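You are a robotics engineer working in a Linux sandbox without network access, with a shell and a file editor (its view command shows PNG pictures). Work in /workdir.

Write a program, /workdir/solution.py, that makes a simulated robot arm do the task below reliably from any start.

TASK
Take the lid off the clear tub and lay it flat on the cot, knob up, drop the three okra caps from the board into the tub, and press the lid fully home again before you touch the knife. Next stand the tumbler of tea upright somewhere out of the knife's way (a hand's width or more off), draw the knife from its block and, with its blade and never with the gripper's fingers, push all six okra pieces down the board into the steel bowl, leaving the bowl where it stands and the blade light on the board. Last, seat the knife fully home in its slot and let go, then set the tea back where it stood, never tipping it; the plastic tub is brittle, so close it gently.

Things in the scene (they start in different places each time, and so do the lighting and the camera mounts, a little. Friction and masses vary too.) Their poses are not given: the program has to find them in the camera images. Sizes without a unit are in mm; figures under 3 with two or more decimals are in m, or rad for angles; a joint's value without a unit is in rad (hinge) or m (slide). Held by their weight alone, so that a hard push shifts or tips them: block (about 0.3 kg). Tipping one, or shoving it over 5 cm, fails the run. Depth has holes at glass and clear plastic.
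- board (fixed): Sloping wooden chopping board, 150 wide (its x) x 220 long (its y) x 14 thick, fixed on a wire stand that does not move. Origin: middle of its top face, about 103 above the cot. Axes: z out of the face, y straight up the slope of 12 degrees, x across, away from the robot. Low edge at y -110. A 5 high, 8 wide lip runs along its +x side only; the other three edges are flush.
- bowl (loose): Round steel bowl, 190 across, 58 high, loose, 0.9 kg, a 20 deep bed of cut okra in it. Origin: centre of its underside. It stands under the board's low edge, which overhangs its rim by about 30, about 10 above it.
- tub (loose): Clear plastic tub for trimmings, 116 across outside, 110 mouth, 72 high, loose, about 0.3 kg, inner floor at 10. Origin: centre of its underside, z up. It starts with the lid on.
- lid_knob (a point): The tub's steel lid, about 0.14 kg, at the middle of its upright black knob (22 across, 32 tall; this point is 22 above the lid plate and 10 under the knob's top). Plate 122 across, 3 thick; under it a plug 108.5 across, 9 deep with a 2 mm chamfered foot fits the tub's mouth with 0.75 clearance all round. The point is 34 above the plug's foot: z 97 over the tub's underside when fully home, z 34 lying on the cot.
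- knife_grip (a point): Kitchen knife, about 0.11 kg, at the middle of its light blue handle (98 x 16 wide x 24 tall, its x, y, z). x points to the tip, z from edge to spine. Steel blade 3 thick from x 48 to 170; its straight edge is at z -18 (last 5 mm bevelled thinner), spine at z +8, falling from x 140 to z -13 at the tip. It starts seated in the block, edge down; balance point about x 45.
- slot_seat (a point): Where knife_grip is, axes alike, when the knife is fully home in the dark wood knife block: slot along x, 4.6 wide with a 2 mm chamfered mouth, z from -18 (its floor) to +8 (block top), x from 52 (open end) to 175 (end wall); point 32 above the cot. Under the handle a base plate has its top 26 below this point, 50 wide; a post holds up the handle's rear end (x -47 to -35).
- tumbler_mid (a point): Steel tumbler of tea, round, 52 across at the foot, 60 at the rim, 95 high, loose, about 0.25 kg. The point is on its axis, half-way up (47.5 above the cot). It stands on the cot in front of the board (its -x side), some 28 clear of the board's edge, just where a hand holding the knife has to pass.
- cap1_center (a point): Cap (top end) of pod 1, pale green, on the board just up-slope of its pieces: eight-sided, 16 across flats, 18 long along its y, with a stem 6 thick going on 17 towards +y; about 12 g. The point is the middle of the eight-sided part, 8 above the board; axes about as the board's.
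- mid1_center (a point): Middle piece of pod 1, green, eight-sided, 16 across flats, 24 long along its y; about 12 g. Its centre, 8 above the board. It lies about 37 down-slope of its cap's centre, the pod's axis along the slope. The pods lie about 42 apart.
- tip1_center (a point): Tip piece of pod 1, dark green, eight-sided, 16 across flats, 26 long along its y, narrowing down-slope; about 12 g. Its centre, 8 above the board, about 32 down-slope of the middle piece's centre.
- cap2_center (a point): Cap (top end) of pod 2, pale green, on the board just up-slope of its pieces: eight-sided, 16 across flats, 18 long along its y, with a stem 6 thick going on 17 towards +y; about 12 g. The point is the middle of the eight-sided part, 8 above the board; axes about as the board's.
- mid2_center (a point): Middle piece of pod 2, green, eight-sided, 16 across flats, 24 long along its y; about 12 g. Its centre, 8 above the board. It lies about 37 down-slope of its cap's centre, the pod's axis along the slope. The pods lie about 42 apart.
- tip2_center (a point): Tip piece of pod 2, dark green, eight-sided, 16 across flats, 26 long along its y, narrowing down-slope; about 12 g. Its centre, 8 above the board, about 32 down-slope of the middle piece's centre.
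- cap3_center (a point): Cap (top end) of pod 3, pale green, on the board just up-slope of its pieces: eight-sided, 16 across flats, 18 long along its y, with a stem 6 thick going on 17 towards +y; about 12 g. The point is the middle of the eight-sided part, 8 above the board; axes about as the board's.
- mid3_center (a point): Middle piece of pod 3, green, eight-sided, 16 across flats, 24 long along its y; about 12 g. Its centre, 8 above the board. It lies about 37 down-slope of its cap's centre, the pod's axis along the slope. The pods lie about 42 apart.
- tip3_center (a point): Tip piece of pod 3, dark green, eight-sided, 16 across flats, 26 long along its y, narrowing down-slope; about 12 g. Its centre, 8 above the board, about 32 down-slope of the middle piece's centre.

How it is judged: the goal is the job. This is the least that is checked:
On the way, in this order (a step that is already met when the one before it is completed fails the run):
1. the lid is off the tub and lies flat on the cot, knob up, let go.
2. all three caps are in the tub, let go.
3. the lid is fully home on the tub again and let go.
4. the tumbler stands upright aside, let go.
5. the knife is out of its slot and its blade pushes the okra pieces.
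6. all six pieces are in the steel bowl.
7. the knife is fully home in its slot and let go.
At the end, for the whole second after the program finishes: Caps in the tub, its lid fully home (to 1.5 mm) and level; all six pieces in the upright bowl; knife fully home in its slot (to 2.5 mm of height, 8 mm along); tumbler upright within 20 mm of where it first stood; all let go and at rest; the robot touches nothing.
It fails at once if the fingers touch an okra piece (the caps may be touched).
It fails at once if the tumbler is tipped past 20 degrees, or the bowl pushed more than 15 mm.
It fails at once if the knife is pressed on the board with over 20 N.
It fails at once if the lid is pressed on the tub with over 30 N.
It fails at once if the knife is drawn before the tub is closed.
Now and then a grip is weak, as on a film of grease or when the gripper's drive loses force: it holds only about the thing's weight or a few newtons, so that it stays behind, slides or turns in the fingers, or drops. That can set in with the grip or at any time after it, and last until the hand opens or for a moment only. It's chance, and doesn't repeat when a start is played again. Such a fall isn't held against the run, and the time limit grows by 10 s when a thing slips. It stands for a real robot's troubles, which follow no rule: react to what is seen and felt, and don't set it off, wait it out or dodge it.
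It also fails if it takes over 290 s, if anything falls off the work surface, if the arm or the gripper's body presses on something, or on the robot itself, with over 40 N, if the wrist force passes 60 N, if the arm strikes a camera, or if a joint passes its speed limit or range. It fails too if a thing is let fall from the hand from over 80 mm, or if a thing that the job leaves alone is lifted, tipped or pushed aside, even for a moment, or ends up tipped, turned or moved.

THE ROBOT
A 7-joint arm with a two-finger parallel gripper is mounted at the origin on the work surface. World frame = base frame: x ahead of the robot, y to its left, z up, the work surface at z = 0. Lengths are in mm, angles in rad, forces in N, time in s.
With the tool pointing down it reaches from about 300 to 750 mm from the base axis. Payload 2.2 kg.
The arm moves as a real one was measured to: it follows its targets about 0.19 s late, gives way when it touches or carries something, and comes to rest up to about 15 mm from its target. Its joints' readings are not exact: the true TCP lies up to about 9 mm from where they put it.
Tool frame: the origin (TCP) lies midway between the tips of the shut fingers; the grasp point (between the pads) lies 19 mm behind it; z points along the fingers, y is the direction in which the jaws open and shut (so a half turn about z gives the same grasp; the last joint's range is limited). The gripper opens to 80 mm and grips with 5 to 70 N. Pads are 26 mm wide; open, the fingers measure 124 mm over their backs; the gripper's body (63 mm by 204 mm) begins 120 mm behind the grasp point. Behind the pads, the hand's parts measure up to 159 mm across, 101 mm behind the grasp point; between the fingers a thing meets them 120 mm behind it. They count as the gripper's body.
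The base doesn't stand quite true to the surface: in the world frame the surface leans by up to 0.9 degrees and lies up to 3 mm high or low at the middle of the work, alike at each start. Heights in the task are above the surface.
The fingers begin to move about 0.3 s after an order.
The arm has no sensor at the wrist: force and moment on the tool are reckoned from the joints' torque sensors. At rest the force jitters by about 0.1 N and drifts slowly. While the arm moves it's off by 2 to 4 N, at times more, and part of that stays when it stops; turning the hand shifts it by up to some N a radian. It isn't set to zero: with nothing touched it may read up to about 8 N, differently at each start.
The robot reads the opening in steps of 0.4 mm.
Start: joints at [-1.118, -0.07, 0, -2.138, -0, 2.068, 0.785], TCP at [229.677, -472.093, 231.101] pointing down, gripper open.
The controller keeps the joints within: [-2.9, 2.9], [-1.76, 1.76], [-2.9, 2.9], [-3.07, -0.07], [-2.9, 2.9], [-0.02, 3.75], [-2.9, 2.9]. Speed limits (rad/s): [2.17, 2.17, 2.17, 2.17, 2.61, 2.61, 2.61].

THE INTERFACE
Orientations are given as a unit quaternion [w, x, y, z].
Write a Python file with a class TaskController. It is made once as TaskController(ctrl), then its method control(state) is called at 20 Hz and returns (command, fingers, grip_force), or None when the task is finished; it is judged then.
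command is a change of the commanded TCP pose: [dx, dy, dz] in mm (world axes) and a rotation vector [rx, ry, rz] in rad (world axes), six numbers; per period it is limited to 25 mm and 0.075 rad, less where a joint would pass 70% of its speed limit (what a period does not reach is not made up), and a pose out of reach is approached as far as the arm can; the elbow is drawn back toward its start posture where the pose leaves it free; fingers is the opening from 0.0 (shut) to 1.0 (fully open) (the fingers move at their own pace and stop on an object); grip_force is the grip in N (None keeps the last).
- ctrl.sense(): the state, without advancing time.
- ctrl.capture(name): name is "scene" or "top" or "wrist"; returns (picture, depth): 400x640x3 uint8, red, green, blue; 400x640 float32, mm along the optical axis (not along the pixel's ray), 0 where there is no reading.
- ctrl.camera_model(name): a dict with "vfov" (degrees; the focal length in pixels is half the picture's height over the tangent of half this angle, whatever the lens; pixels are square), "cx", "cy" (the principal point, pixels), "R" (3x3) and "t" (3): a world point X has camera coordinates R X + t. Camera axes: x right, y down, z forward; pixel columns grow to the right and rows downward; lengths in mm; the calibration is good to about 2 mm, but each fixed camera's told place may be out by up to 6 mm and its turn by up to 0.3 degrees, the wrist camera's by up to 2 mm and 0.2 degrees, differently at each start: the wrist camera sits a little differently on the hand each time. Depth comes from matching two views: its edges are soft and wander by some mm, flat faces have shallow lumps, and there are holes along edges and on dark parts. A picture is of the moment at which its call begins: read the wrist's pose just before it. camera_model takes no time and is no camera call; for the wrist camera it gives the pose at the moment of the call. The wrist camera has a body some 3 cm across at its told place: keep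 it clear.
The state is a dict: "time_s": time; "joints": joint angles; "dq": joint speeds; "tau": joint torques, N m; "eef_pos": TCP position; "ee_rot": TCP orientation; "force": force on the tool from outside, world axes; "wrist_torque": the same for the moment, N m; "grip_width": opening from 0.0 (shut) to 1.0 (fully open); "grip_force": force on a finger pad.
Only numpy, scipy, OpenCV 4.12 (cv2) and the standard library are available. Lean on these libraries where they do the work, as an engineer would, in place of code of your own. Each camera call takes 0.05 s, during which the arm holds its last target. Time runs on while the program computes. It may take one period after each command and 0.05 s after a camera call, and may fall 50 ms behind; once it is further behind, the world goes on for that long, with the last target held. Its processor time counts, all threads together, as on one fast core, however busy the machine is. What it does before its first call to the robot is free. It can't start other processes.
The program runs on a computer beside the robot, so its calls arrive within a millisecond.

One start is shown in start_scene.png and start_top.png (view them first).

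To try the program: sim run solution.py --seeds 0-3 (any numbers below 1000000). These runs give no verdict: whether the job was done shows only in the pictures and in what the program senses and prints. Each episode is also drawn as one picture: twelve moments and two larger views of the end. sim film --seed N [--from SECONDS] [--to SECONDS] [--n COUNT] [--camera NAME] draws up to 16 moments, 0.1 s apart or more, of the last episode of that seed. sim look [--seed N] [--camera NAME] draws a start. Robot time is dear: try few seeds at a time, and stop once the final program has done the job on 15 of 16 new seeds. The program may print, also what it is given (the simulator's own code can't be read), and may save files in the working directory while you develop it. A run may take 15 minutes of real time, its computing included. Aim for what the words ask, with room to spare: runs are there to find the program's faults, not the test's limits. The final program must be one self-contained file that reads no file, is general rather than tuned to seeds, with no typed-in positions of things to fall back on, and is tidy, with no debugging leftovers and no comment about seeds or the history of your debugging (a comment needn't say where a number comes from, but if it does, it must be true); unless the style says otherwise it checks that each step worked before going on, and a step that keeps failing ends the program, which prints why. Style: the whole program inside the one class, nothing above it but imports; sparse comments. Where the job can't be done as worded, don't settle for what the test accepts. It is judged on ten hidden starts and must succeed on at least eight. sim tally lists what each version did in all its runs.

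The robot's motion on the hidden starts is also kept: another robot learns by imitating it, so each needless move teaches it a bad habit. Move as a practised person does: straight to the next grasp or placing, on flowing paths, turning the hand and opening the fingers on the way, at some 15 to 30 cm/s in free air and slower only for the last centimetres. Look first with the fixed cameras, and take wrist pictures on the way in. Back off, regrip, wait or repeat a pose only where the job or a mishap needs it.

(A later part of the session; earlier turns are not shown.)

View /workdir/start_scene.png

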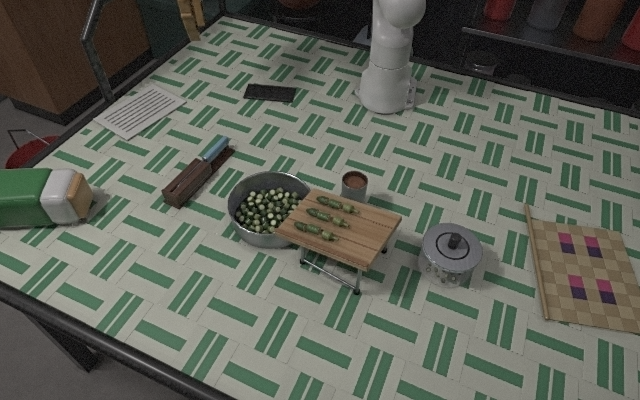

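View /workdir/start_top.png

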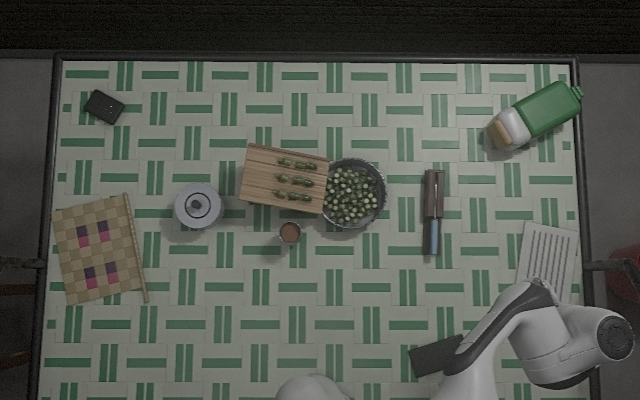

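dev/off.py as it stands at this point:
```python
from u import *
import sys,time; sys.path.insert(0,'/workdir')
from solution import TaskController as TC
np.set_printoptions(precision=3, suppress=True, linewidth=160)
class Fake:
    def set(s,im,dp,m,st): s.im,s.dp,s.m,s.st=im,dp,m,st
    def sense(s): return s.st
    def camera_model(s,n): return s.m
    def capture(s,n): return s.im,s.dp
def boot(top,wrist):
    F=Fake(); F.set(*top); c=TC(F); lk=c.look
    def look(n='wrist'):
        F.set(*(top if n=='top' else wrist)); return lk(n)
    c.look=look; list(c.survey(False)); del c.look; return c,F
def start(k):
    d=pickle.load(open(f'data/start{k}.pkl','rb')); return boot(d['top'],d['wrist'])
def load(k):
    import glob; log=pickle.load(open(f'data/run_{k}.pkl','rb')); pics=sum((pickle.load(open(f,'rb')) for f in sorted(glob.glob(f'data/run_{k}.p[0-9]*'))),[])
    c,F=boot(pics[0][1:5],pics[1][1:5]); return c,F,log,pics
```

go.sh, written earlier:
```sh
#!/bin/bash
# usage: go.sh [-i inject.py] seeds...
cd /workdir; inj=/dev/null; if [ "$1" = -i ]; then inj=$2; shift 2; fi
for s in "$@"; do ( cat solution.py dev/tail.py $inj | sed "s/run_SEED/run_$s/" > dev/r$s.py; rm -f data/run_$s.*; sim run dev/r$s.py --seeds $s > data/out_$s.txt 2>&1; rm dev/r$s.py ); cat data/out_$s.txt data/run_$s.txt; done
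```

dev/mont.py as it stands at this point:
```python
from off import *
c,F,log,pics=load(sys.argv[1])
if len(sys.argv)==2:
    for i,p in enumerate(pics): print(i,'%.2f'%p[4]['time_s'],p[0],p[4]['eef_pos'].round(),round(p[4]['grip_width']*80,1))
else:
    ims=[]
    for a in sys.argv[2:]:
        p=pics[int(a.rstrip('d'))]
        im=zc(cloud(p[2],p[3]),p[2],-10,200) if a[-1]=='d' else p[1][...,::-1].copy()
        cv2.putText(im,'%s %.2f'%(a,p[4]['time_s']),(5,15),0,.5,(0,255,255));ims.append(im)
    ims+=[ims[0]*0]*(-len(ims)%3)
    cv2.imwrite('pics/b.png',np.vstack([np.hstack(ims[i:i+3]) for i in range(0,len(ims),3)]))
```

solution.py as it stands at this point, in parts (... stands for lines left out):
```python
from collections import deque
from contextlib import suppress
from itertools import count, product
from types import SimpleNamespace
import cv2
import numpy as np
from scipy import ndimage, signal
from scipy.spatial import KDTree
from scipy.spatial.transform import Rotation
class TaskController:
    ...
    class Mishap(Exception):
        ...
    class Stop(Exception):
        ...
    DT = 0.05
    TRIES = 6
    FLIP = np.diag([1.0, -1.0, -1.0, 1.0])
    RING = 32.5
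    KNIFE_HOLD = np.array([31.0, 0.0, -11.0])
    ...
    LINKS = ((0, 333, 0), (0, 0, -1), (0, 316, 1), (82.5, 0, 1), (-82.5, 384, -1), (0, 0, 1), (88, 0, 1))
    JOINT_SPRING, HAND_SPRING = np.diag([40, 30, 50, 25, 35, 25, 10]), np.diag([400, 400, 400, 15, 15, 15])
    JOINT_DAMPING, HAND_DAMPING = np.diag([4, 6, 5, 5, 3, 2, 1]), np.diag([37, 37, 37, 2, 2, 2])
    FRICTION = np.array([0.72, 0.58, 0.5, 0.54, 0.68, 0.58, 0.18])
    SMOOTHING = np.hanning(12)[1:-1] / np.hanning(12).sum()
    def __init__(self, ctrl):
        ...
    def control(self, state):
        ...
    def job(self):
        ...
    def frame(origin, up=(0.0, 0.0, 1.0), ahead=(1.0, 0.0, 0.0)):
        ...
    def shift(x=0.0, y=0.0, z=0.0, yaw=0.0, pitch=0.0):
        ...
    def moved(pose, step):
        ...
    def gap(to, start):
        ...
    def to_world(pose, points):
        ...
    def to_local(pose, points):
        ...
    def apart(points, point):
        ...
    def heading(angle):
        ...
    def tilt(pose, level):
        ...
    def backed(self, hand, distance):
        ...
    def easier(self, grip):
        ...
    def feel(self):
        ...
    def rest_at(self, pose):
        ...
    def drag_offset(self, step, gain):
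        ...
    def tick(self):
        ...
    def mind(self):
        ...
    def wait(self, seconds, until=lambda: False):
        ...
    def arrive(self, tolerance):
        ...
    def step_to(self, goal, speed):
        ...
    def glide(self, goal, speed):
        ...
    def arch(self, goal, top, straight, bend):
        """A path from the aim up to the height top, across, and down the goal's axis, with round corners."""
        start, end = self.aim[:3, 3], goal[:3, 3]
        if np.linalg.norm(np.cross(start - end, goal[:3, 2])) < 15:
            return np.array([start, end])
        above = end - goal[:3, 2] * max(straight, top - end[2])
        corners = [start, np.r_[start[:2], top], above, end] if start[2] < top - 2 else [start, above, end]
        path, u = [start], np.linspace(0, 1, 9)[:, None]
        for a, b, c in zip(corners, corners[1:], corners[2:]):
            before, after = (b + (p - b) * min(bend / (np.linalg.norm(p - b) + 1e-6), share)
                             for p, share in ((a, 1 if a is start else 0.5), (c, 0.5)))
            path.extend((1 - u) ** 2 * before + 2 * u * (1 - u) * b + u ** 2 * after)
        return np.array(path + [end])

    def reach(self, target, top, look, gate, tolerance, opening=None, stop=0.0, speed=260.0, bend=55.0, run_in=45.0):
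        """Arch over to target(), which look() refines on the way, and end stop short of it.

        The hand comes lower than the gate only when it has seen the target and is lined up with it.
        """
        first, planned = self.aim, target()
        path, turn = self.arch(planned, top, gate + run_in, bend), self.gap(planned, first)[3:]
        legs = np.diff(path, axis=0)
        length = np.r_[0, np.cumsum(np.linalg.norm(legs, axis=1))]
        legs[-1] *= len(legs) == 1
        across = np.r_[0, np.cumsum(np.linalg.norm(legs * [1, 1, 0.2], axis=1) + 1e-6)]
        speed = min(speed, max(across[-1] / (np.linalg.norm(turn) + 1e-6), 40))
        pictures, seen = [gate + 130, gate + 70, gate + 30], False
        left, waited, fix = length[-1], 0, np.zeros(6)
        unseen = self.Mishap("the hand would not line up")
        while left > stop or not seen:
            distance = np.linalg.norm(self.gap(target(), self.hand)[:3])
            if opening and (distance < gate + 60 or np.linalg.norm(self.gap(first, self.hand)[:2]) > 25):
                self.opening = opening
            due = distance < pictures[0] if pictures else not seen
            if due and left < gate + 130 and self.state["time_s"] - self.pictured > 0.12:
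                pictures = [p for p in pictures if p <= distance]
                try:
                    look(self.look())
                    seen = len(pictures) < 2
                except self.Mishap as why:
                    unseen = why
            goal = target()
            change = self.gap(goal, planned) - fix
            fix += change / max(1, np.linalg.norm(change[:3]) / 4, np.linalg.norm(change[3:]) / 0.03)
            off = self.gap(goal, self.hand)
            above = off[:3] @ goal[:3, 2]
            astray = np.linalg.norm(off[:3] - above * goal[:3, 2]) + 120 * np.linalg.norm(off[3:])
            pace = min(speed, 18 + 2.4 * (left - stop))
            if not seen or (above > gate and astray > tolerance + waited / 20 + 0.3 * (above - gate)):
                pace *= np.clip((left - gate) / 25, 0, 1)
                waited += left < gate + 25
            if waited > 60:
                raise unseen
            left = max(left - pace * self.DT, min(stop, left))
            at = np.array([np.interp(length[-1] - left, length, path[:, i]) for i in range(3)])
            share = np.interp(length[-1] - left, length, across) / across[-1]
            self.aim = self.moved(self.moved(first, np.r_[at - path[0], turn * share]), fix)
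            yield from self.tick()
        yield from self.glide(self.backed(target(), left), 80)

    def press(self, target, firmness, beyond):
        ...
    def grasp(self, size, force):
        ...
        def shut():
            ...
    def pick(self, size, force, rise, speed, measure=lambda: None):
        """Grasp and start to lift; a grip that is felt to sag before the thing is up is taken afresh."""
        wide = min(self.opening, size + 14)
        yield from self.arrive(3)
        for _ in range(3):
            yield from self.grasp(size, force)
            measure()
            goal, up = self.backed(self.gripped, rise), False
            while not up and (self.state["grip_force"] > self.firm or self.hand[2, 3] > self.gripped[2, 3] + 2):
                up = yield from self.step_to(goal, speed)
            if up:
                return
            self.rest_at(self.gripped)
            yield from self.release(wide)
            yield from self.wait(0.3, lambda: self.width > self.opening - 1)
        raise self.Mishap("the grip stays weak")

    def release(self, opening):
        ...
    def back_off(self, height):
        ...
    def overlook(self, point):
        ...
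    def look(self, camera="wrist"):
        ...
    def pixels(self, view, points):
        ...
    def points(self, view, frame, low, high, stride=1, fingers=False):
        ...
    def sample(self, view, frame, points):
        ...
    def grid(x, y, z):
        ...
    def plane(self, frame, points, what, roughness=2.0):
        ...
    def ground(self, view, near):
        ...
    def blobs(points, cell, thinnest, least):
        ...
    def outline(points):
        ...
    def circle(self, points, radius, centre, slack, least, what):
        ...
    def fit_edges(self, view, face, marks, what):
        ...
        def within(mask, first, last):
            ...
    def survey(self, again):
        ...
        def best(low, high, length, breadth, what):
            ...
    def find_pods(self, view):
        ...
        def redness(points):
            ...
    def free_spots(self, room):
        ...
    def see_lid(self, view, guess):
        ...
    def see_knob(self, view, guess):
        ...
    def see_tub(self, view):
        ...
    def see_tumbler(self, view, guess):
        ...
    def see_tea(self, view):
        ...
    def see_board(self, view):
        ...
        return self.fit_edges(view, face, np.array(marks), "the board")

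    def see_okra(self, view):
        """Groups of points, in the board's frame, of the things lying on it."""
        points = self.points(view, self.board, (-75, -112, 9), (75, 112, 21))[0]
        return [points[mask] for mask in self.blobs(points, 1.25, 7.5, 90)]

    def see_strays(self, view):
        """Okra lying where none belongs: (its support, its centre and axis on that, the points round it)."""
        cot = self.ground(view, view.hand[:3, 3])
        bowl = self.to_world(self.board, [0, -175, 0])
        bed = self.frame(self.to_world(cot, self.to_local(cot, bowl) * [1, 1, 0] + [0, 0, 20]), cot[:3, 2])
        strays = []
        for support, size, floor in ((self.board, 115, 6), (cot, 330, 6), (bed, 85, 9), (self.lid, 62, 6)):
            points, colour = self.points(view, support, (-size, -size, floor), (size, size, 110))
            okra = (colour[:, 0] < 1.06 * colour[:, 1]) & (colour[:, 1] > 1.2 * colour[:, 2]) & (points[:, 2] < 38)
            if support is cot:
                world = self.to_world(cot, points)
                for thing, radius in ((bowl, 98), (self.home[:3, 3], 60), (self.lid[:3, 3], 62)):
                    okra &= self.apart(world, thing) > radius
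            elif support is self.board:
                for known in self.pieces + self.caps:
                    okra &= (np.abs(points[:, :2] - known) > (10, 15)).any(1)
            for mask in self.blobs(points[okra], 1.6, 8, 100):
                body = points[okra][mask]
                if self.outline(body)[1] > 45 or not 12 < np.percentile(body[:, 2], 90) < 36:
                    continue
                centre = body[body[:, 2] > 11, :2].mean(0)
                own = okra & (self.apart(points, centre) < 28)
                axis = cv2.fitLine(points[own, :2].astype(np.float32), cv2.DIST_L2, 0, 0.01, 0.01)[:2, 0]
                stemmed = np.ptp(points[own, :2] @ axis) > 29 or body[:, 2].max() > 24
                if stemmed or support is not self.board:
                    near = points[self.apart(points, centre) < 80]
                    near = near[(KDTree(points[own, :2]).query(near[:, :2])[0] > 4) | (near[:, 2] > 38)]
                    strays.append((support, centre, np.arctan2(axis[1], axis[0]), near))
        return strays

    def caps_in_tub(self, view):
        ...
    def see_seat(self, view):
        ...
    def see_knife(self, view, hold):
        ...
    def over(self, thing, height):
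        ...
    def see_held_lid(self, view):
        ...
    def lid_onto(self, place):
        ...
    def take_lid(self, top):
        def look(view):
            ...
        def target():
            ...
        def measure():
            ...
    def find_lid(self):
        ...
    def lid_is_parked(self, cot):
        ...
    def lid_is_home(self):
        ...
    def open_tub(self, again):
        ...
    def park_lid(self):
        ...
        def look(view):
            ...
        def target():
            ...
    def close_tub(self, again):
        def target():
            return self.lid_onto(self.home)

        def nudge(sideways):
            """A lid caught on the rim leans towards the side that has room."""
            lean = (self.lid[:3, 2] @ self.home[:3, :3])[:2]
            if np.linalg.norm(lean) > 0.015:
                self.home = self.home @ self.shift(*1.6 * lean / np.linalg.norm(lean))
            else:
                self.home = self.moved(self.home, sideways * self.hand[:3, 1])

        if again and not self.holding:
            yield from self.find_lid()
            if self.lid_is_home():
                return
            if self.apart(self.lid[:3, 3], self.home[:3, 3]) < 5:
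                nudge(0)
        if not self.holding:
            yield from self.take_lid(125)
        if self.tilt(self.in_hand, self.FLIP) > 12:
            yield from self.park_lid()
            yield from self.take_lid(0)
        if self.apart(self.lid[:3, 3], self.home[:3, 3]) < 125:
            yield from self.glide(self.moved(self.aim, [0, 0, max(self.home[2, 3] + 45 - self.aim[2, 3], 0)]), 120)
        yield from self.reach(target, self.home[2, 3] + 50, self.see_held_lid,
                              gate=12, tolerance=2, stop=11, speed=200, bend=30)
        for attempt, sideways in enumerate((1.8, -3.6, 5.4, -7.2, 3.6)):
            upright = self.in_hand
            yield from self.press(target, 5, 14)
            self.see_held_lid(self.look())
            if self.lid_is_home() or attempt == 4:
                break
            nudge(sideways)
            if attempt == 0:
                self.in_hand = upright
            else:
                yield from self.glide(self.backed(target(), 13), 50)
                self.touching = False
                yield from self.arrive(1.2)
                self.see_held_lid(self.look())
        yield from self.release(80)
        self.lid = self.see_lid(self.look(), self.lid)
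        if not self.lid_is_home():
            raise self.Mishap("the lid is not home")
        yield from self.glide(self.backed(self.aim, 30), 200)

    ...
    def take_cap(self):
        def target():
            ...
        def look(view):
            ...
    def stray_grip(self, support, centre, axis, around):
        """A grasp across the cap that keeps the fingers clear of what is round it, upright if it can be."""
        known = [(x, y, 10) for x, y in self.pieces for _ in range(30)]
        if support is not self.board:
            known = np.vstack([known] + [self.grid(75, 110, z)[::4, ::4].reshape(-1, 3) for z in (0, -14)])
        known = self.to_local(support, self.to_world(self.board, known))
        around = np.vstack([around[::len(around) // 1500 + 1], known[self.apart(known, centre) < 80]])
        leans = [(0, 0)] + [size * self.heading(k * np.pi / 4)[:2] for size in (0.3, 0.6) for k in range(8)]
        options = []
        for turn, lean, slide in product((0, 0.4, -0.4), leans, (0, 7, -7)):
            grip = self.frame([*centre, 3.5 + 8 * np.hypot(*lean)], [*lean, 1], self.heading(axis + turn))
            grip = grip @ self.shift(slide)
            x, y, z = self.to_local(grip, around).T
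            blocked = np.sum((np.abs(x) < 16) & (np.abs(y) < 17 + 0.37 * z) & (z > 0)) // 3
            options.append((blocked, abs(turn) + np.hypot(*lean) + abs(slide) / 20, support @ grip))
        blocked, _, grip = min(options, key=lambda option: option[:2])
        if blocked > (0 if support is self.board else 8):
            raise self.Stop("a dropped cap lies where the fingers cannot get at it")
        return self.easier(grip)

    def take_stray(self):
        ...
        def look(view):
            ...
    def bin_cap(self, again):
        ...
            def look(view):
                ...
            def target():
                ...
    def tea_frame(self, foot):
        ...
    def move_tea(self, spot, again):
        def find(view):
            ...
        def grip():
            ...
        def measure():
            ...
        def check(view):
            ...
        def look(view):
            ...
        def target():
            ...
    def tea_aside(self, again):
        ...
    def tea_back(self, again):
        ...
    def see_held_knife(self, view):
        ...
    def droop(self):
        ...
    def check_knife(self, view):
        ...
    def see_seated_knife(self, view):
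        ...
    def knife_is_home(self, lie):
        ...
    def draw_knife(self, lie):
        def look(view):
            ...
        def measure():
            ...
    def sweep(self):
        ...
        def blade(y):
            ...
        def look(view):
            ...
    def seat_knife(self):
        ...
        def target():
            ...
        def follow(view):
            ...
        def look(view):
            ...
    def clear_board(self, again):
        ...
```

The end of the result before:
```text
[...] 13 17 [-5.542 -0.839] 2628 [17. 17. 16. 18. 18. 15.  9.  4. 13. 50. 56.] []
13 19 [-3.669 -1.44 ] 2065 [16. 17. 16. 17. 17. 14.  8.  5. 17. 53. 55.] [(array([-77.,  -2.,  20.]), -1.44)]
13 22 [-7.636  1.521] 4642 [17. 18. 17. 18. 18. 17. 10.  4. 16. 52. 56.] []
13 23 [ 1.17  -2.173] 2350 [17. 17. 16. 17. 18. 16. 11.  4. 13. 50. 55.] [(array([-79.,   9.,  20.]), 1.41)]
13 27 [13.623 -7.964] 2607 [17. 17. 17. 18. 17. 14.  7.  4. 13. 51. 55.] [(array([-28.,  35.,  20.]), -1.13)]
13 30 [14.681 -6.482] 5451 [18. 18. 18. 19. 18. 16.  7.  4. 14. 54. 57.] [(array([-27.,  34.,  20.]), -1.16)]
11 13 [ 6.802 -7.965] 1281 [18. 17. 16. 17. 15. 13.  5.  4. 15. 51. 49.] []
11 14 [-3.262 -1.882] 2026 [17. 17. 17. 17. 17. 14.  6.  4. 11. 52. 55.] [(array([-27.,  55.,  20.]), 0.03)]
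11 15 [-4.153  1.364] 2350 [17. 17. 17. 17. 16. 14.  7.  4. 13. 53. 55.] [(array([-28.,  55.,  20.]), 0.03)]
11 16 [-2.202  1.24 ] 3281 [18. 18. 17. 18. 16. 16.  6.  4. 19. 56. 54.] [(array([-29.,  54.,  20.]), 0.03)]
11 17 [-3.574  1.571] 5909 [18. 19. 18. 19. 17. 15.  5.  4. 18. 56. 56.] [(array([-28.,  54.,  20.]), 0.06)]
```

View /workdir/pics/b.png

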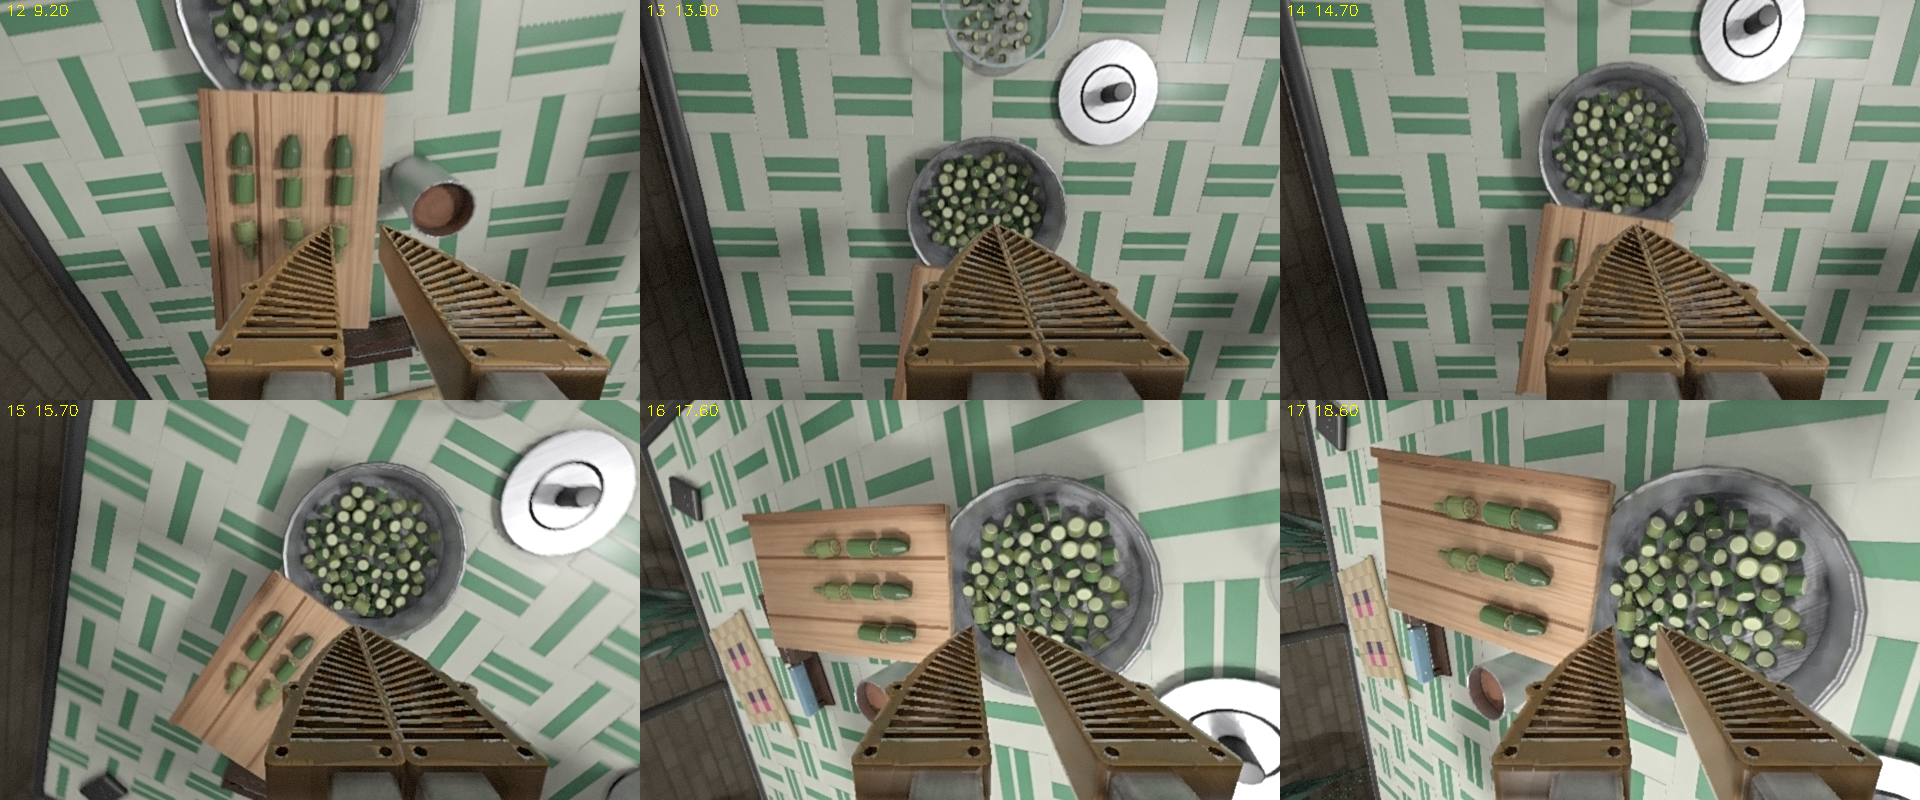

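```bash
cd /workdir && cp solution.py dev/v2.py && python3 - <<'E'
s=open('solution.py').read()
def rep(a,b):
    global s
    assert s.count(a)==1,a
    s=s.replace(a,b)
rep("""            return np.array([start, end])
""","""            return np.array([start, end - goal[:3, 2] * np.clip((end - start) @ goal[:3, 2], 0, straight), end])
""")
rep("""        legs[-1] *= len(legs) == 1
""","""        legs[-1] = 0
""")
rep("""        yield from self.arrive(3)
        for _ in range(3):
""","""        yield from self.arrive(3)
        if np.linalg.norm(self.error[:3]) > 6:
            raise self.Mishap("something is in the fingers' way")
        for _ in range(3):
""")
rep("""self.aim[2, 3], 0)]), 120)
""","""self.aim[2, 3], 0)]), 120)
            yield from self.arrive(8)
""")
rep("""    def see_strays(self, view):
        \"\"\"Okra lying where none belongs: (its support, its centre and axis on that, the points round it).\"\"\"
        cot = self.ground(view, view.hand[:3, 3])
        bowl = self.to_world(self.board, [0, -175, 0])
        bed = self.frame(self.to_world(cot, self.to_local(cot, bowl) * [1, 1, 0] + [0, 0, 20]), cot[:3, 2])
        strays = []
""","""    def see_bowl(self, view, cot):
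        \"\"\"The middle of the bed of okra, from the bowl's rim or, if that is out of view, from the board.\"\"\"
        middle = self.to_local(cot, self.to_world(self.board, [0, -175, 0])) * [1, 1, 0] + [0, 0, 20]
        bed = self.frame(self.to_world(cot, middle), cot[:3, 2], self.board[:3, 0])
        rim = self.points(view, bed, (-115, -115, 32), (115, 55, 43))[0]
        with suppress(self.Mishap):
            bed = bed @ self.shift(*self.circle(rim, 92, np.zeros(2), 2, 0.4, "the bowl"))
        return bed

    def see_strays(self, view):
        \"\"\"Okra lying where none belongs: (its support, its centre and axis on that, the points round it).\"\"\"
        cot = self.ground(view, view.hand[:3, 3])
        bed = self.see_bowl(view, cot)
        wall = self.to_world(bed, [(*90 * self.heading(a)[:2], z) for a in np.arange(0, 6.3, 0.04)
                                   for z in range(-14, 39, 4)])
        strays = []
""")
rep("""((bowl, 98), (self.home""","""((bed[:3, 3], 98), (self.home""")
rep("""            elif support is self.board:
                for known in""","""            elif support is bed:
                okra &= self.apart(points, np.zeros(2)) < 88
            elif support is self.board:
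                for known in""")
rep("""                    strays.append((support, centre, np.arctan2(axis[1], axis[0]), near))
""","""                    near = np.vstack([near[::len(near) // 1500 + 1], *[self.to_local(support, wall)] * 3])
                    strays.append((support, centre, np.arctan2(axis[1], axis[0]), near))
""")
rep("""        around = np.vstack([around[::len(around) // 1500 + 1], known[self.apart(known, centre) < 80]])
""","""        around = np.vstack([around, known])
        around = around[self.apart(around, centre) < 80]
""")
rep("""        for turn, lean, slide in product((0, 0.4, -0.4), leans, (0, 7, -7)):
""","""        for turn, lean, slide in product((0, 0.4, -0.4), leans, ((0, 0), (7, 0), (-7, 0), (0, 5), (0, -5))):
""")
rep("grip = grip @ self.shift(slide)","grip = grip @ self.shift(*slide)")
rep("abs(slide) / 20","np.hypot(*slide) / 20")
open('solution.py','w').write(s)
E
cat > dev/bw.py <<'E'
from off import *
for k,ids in (('13',(13,15,16,17,19,22,23,27,30)),('11',(13,14,15,16,17))):
  c,F,log,pics=load(k); c.home=c.lid
  for i in ids:
    p=pics[i]; F.set(*p[1:5]); c.mount=p[5]; v=c.look()
    try: c.board=c.see_board(v)
    except c.Mishap: pass
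    t=time.time(); S=c.see_strays(v); t1=time.time()-t
    for s in S:
        t=time.time()
        try: g=c.stray_grip(*s); l=np.linalg.inv(s[0])@g; print(k,i,s[1].round(),'at',l[:3,3].round(),'z',l[:3,2].round(2),'y',l[:3,1].round(2),round(t1,3),round(time.time()-t,3))
        except c.Stop as e: print(k,i,e)
    if not S: print(k,i,'none')
E
python3 dev/bw.py
```

```text
13 13 [-75.  -1.] at [-71.  -0.   6.] z [-0.51 -0.   -0.86] y [-0.85 -0.15  0.51] 0.063 0.028
13 15 [-75.  -2.] at [-72.  -9.   7.] z [-0.51 -0.   -0.86] y [-0.77 -0.44  0.46] 0.066 0.024
13 16 [-74.  -3.] at [-70.  -2.   7.] z [-0.36  0.36 -0.86] y [-0.93 -0.1   0.35] 0.072 0.026
13 17 [-80.  -2.] at [-75.  -2.   6.] z [-0.51 -0.   -0.86] y [-0.85 -0.08  0.51] 0.067 0.027
13 19 [-79.  -1.] at [-75.  -1.   6.] z [-0.51 -0.   -0.86] y [-0.85 -0.11  0.51] 0.057 0.028
13 22 a dropped cap lies where the fingers cannot get at it
13 23 [-78.   9.] at [-74.   9.   6.] z [-0.51 -0.   -0.86] y [-0.86  0.06  0.51] 0.064 0.026
13 27 [-28.  35.] at [-28.  35.   3.] z [ 0. -0. -1.] y [-0.86 -0.5   0.  ] 0.062 0.03
13 30 [-27.  34.] at [-23.  29.   5.] z [ 0.    0.51 -0.86] y [-0.84 -0.46 -0.28] 0.093 0.027
11 13 none
11 14 [-27.  55.] at [-27.  55.   8.] z [ 0.    0.51 -0.86] y [ 0.16 -0.85 -0.51] 0.051 0.027
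11 15 [-27.  55.] at [-27.  50.   6.] z [ 0.    0.51 -0.86] y [ 0.16 -0.85 -0.51] 0.058 0.027
11 16 [-29.  54.] at [-28.  50.   6.] z [-0.36  0.36 -0.86] y [ 0.17 -0.88 -0.45] 0.064 0.028
11 17 a dropped cap lies where the fingers cannot get at it
```

```bash
cd /workdir && python3 - <<'E'
s=open('solution.py').read()
def rep(a,b):
    global s
    assert s.count(a)==1,a
    s=s.replace(a,b)
rep("""        wall = self.to_world(bed, [(*90 * self.heading(a)[:2], z) for a in np.arange(0, 6.3, 0.04)
                                   for z in range(-14, 39, 4)])
""","""        angle, height = np.mgrid[0:2 * np.pi:0.025, -14:39:2].reshape(2, -1)
        wall = self.to_world(bed, np.column_stack([90 * np.cos(angle), 90 * np.sin(angle), height]))
""")
rep("*[self.to_local(support, wall)] * 3])","self.to_local(support, wall)])")
rep("else 8):","else 20):")
open('solution.py','w').write(s)
E
python3 dev/bw.py; (cat dev/i_base.py; echo "PLAN=[('bin_cap',lambda s,p,d,h:h>20,18,.2),('close_tub',lambda s,p,d,h:d>55,27,.2)]") > dev/iE.py;  (cat dev/i_base.py; echo "PLAN=[('bin_cap',lambda s,p,d,h:s.binned==0 and d>45,18,.2),('bin_cap',lambda s,p,d,h:s.binned==1 and d>80,18,.2),('bin_cap',lambda s,p,d,h:s.binned==2 and d>130,18,.2)]") > dev/iD.py; (dev/go.sh -i dev/iD.py 11 > /tmp/a.txt & dev/go.sh -i dev/iE.py 13 > /tmp/b.txt & wait; cat /tmp/a.txt /tmp/b.txt); sim tally | tail -6
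```

```text
13 13 [-75.  -1.] at [-71.  -0.   6.] z [-0.51 -0.   -0.86] y [-0.85 -0.15  0.51] 0.053 0.027
13 15 [-75.  -2.] at [-70.  -2.   7.] z [-0.36  0.36 -0.86] y [-0.93 -0.12  0.35] 0.057 0.025
13 16 [-74.  -3.] at [-70.  -2.   7.] z [-0.36  0.36 -0.86] y [-0.93 -0.1   0.35] 0.065 0.025
13 17 [-80.  -2.] at [-75.  -2.   6.] z [-0.51 -0.   -0.86] y [-0.85 -0.08  0.51] 0.052 0.027
13 19 [-79.  -1.] at [-75.  -1.   6.] z [-0.51 -0.   -0.86] y [-0.85 -0.11  0.51] 0.048 0.027
13 22 a dropped cap lies where the fingers cannot get at it
13 23 [-78.   9.] at [-74.   9.   6.] z [-0.51 -0.   -0.86] y [-0.86  0.06  0.51] 0.053 0.027
13 27 [-28.  35.] at [-28.  35.   3.] z [ 0. -0. -1.] y [-0.86 -0.5   0.  ] 0.054 0.028
13 30 [-27.  34.] at [-23.  29.   5.] z [ 0.    0.51 -0.86] y [-0.84 -0.46 -0.28] 0.082 0.029
11 13 none
11 14 [-27.  55.] at [-27.  55.   8.] z [ 0.    0.51 -0.86] y [ 0.16 -0.85 -0.51] 0.042 0.028
11 15 [-27.  55.] at [-27.  50.   6.] z [ 0.    0.51 -0.86] y [ 0.16 -0.85 -0.51] 0.05 0.028
11 16 [-29.  54.] at [-28.  50.   6.] z [-0.36  0.36 -0.86] y [ 0.17 -0.88 -0.45] 0.059 0.029
11 17 [-28.  54.] at [-25.  50.   6.] z [-0.36  0.36 -0.86] y [ 0.49 -0.71 -0.51] 0.07 0.029
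seed 11: ran (15.81 s, 0.06 s of it while the program computed)
  peaks (forces smoothed over 0.04 s; joint_speed as a share of its limit): {'wrist_N': 5.34, 'joint_speed': 0.36}
seed 11 drawn, picture: /workdir/pics/film_66_11.png
1 run
3.60   grasp 18.84 [-0.939 -0.288  0.078]
6.50   press left -0.78 err [ 0.249 -0.42 ] F [-3.457  3.241  7.791]
10.85   grasp 13.26 [ 0.515 -0.393 -0.391]
11.70 INJECT bin_cap
12.00   FORCE DIP 1.02
12.40 bin_cap: it slipped out of the fingers; trying again
14.30 Stopped: a dropped cap lies where the fingers cannot get at it
seed 13: ran (81.47 s, 0.27 s of it while the program computed)
  peaks (forces smoothed over 0.04 s; joint_speed as a share of its limit): {'wrist_N': 7.19, 'joint_speed': 0.47}
seed 13 drawn, picture: /workdir/pics/film_67_13.png
1 run
3.50   grasp 18.84 [-0.031 -0.379  0.075]
6.55   press left -0.70 err [ 0.203 -0.762] F [-1.031  1.271  5.221]
10.75   grasp 13.26 [ 0.016 -0.172 -0.263]
11.40 INJECT bin_cap
11.70   FORCE DIP 1.05
12.10 bin_cap: it slipped out of the fingers; trying again
16.25   grasp 13.26 [ 0.948  0.118 -0.92 ]
23.50   grasp 13.26 [ 0.159 -1.059  0.249]
24.05   FORCE DIP 4.54
24.10   FORCE DIP 1.16
31.50   grasp 11.51 [ 0.063 -0.202 -0.104]
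38.05   grasp 17.09 [ 0.027 -0.287 -0.772]
39.45 INJECT close_tub
39.75   FORCE DIP 8.34
39.80   FORCE DIP 0.00
40.25 close_tub: it slipped out of the fingers; trying again
41.90   lid [-8.963 -6.159  8.293] 16.02
44.50   grasp 17.09 [-1.052 -0.397 -0.886]
47.45   press left 4.41 err [0.393 0.331] F [-1.454 -1.052  3.688]
47.45   lid [-0.622 -0.733  4.458] 3.03
48.40   press left -0.03 err [ 0.686 -0.635] F [-1.901  1.056  4.717]
48.40   lid [-0.705 -0.781  0.109] 0.15
48.85   lid [-0.583 -0.544  0.119] 0.11
53.05   grasp 55.46 [ 0.549 -0.363 -1.323]
56.05   press left 0.05 err [0.69  0.238] F [-0.469  1.342  7.197]
60.40   grasp 12.91 [ 0.643  0.878 -0.697]
70.57   press left -0.56 err [ 0.051 -0.114] F [-2.223 -1.11   8.285]
71.12   knife [-0.334 -0.648 -0.009]
75.22   grasp 55.46 [ 0.34  -0.047 -0.882]
78.47   press left 0.89 err [-0.396 -0.502] F [-0.378 -0.931  4.971]
78.47   tea off [0.38  0.567]
version 28, dev/r11.py: 1 runs, on seeds 11; peak wrist force 8 N, highest fall 25 mm, largest shift of a thing to be left alone 2 mm
version 29, dev/r13.py: 1 runs, on seeds 13; peak wrist force 18 N, highest fall 70 mm, largest shift of a thing to be left alone 21 mm
version 30, dev/r11.py: 1 runs, on seeds 11; peak wrist force 8 N, highest fall 97 mm, largest shift of a thing to be left alone 1 mm
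version 31, dev/r11.py: 1 runs, on seeds 11; peak wrist force 5 N, highest fall 103 mm, largest shift of a thing to be left alone 0 mm
version 32, dev/r13.py: 1 runs, on seeds 13; peak wrist force 7 N, highest fall 54 mm, largest shift of a thing to be left alone 1 mm
The program as it stands hasn't run.
```

```bash
cd /workdir && python3 dev/mont.py 11 | tail -5; python3 dev/mont.py 13 | sed -n 13,20p; python3 dev/mont.py 13 13 15 16; cp pics/b.png pics/c.png; python3 dev/mont.py 11 -3 -2 -1;  python3 -c "
import cv2,numpy as np
cv2.imwrite('pics/b.png',np.vstack([cv2.imread('pics/b.png'),cv2.imread('pics/c.png')]))"
```

View /workdir/pics/b.png

```text
12 9.20 job/bin_cap/take_cap/reach/look [537.  50. 158.] 33.8
13 13.70 job/bin_cap/take_stray/overlook/look [562. -90. 200.] 0.3
14 14.30 job/bin_cap/take_stray/overlook/look [559. -68. 200.] 0.3
15 14.41  [558. -63. 200.] 0.3
16 14.46  [558. -61. 200.] 0.3
12 9.20 job/bin_cap/take_cap/reach/look [581.  71. 158.] 33.8
13 13.40 job/bin_cap/take_stray/overlook/look [569. -10. 200.] 0.3
14 14.25 job/bin_cap/take_stray/reach/look [ 601. -105.  178.] 0.3
15 14.55 job/bin_cap/take_stray/reach/look [ 615. -151.  132.] 25.8
16 14.75 job/bin_cap/take_stray/reach/look [ 619. -159.   92.] 30.0
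17 17.50 job/bin_cap/reach/look [ 592. -236.  165.] 13.3
18 17.90 job/bin_cap/reach/look [ 555. -320.  148.] 13.3
19 18.10 job/bin_cap/reach/look [ 548. -341.  116.] 13.3
```

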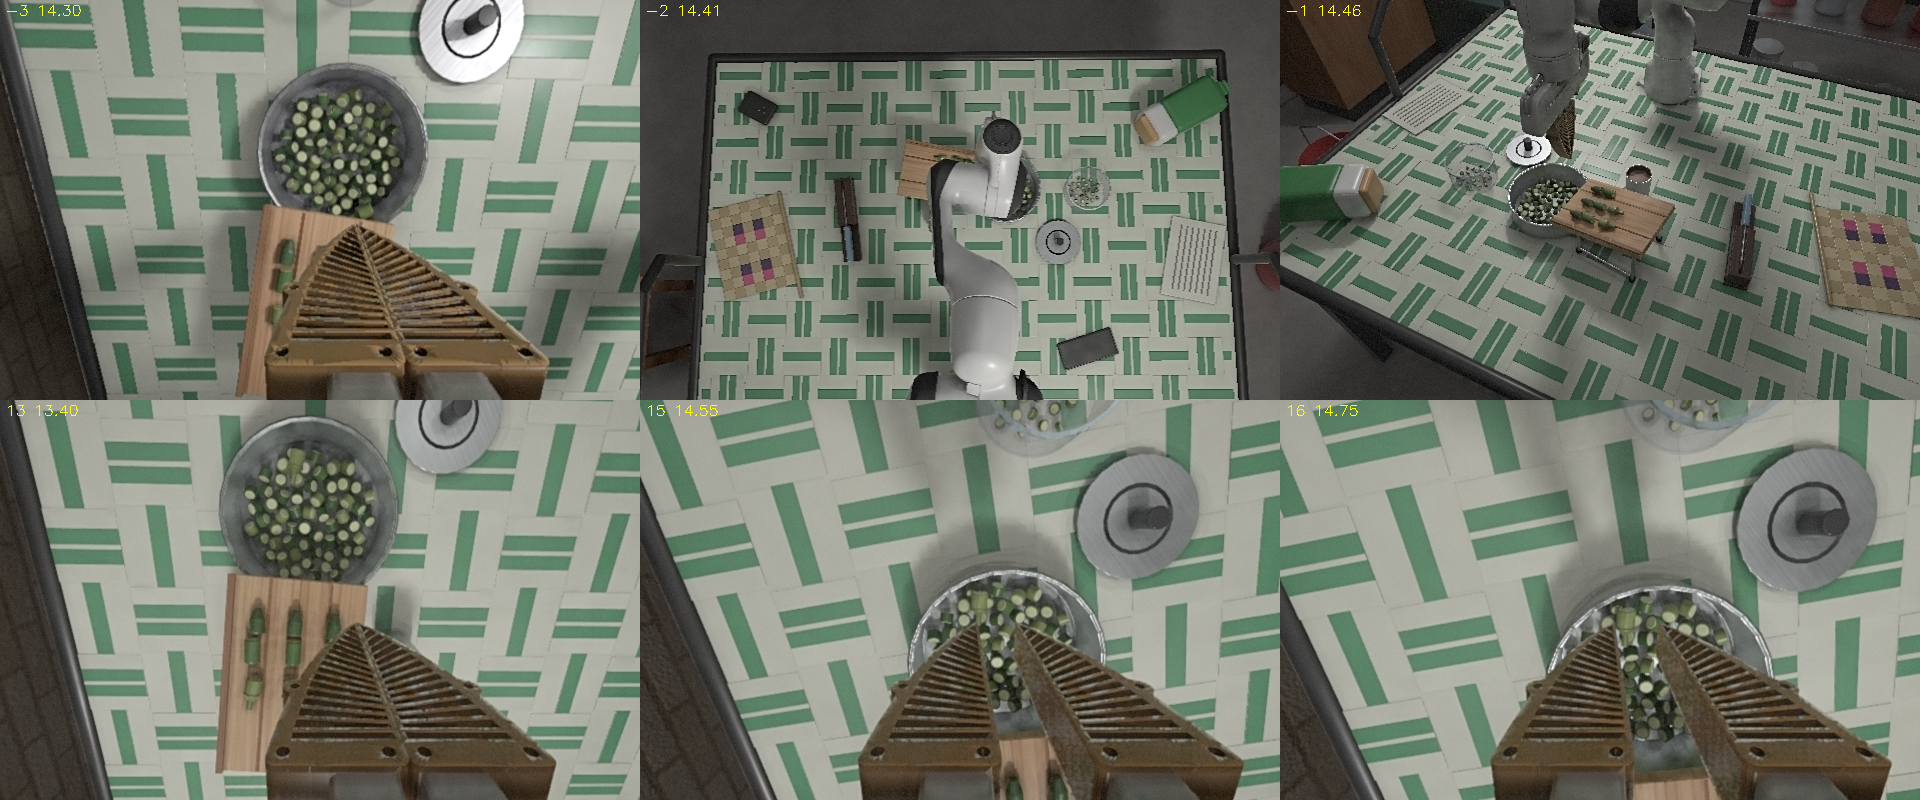

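```bash
cd /workdir && cat > dev/bw2.py <<'E'
from off import *
from itertools import product
c,F,log,pics=load('11'); c.home=c.lid
for i in (12,13,14):
    p=pics[i]; F.set(*p[1:5]); c.mount=p[5]; v=c.look()
    try: c.board=c.see_board(v)
    except c.Mishap: print('noboard')
S=c.see_strays(v)
for support,centre,axis,around in S:
    print(centre,axis,c.to_local(support,c.to_world(c.board,[0,-110,0])))
    known=np.vstack([c.grid(75,110,z)[::4,::4].reshape(-1,3) for z in (0,-14)]); known=c.to_local(support,c.to_world(c.board,known))
    for sizes in ((.3,),(.6,),(.9,),(1.2,)):
      o=[]
      leans=[size*c.heading(k*np.pi/4)[:2] for size in sizes for k in range(8)]
      for turn,lean,slide in product((0,.4,-.4),leans,((0,0),(7,0),(-7,0),(0,5),(0,-5))):
        g=c.frame([*centre,3.5+8*np.hypot(*lean)],[*lean,1],c.heading(axis+turn))@c.shift(*slide)
        b=[]
        for P in (around,known):
            x,y,z=c.to_local(g,P).T; m=(abs(x)<16)&(abs(y)<17+.37*z)&(z>0)&(c.apart(P,centre)<80); b.append(P[m])
        o.append((len(b[0])+len(b[1]),len(b[1]),turn,lean,slide,b[0]))
      o.sort(key=lambda t:t[0]); print(sizes,o[0][:5],o[0][5][::10].round().tolist())
E
python3 dev/bw2.py
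```

```text
[-43.131  67.901] 0.50778186 [ 2.181 64.734 59.489]
(0.3,) (375, 73, -0.4, array([-0. , -0.3]), (0, -5)) [[-59.0, 70.0, 12.0], [-59.0, 71.0, 21.0], [-41.0, 69.0, 44.0], [-48.0, 68.0, 47.0], [-42.0, 66.0, 58.0], [-38.0, 68.0, 60.0], [-35.0, 68.0, 63.0], [-60.0, 67.0, 56.0], [-59.0, 67.0, 59.0], [-58.0, 67.0, 61.0], [-33.0, 60.0, 97.0], [-47.0, 72.0, 62.0], [-53.0, 73.0, 61.0], [-59.0, 74.0, 62.0], [-39.0, 81.0, 28.0], [-41.0, 80.0, 22.0], [-43.0, 79.0, 12.0], [-43.0, 79.0, 32.0], [-45.0, 78.0, 22.0], [-47.0, 77.0, 12.0], [-47.0, 77.0, 32.0], [-49.0, 75.0, 22.0], [-51.0, 74.0, 10.0], [-51.0, 74.0, 30.0], [-53.0, 73.0, 18.0], [-53.0, 73.0, 38.0], [-55.0, 71.0, 26.0], [-57.0, 70.0, 14.0], [-57.0, 70.0, 34.0], [-58.0, 69.0, 22.0], [-60.0, 67.0, 36.0]]
(0.6,) (160, 13, 0.4, array([-0. , -0.6]), (0, -5)) [[-41.0, 69.0, 44.0], [-52.0, 67.0, 52.0], [-54.0, 67.0, 58.0], [-53.0, 69.0, 62.0], [-41.0, 80.0, 26.0], [-45.0, 78.0, 16.0], [-45.0, 78.0, 36.0], [-47.0, 77.0, 30.0], [-49.0, 75.0, 24.0], [-51.0, 74.0, 16.0], [-51.0, 74.0, 36.0], [-53.0, 73.0, 28.0], [-55.0, 71.0, 20.0], [-57.0, 70.0, 16.0], [-60.0, 67.0, 12.0]]
(0.9,) (33, 2, 0.4, array([-0. , -0.9]), (0, -5)) [[-44.0, 69.0, 43.0], [-43.0, 79.0, 24.0], [-58.0, 69.0, 12.0], [-63.0, 64.0, 16.0]]
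(1.2,) (17, 0, 0.4, array([-0. , -1.2]), (0, -5)) [[-44.0, 69.0, 43.0], [-62.0, 66.0, 12.0]]
```

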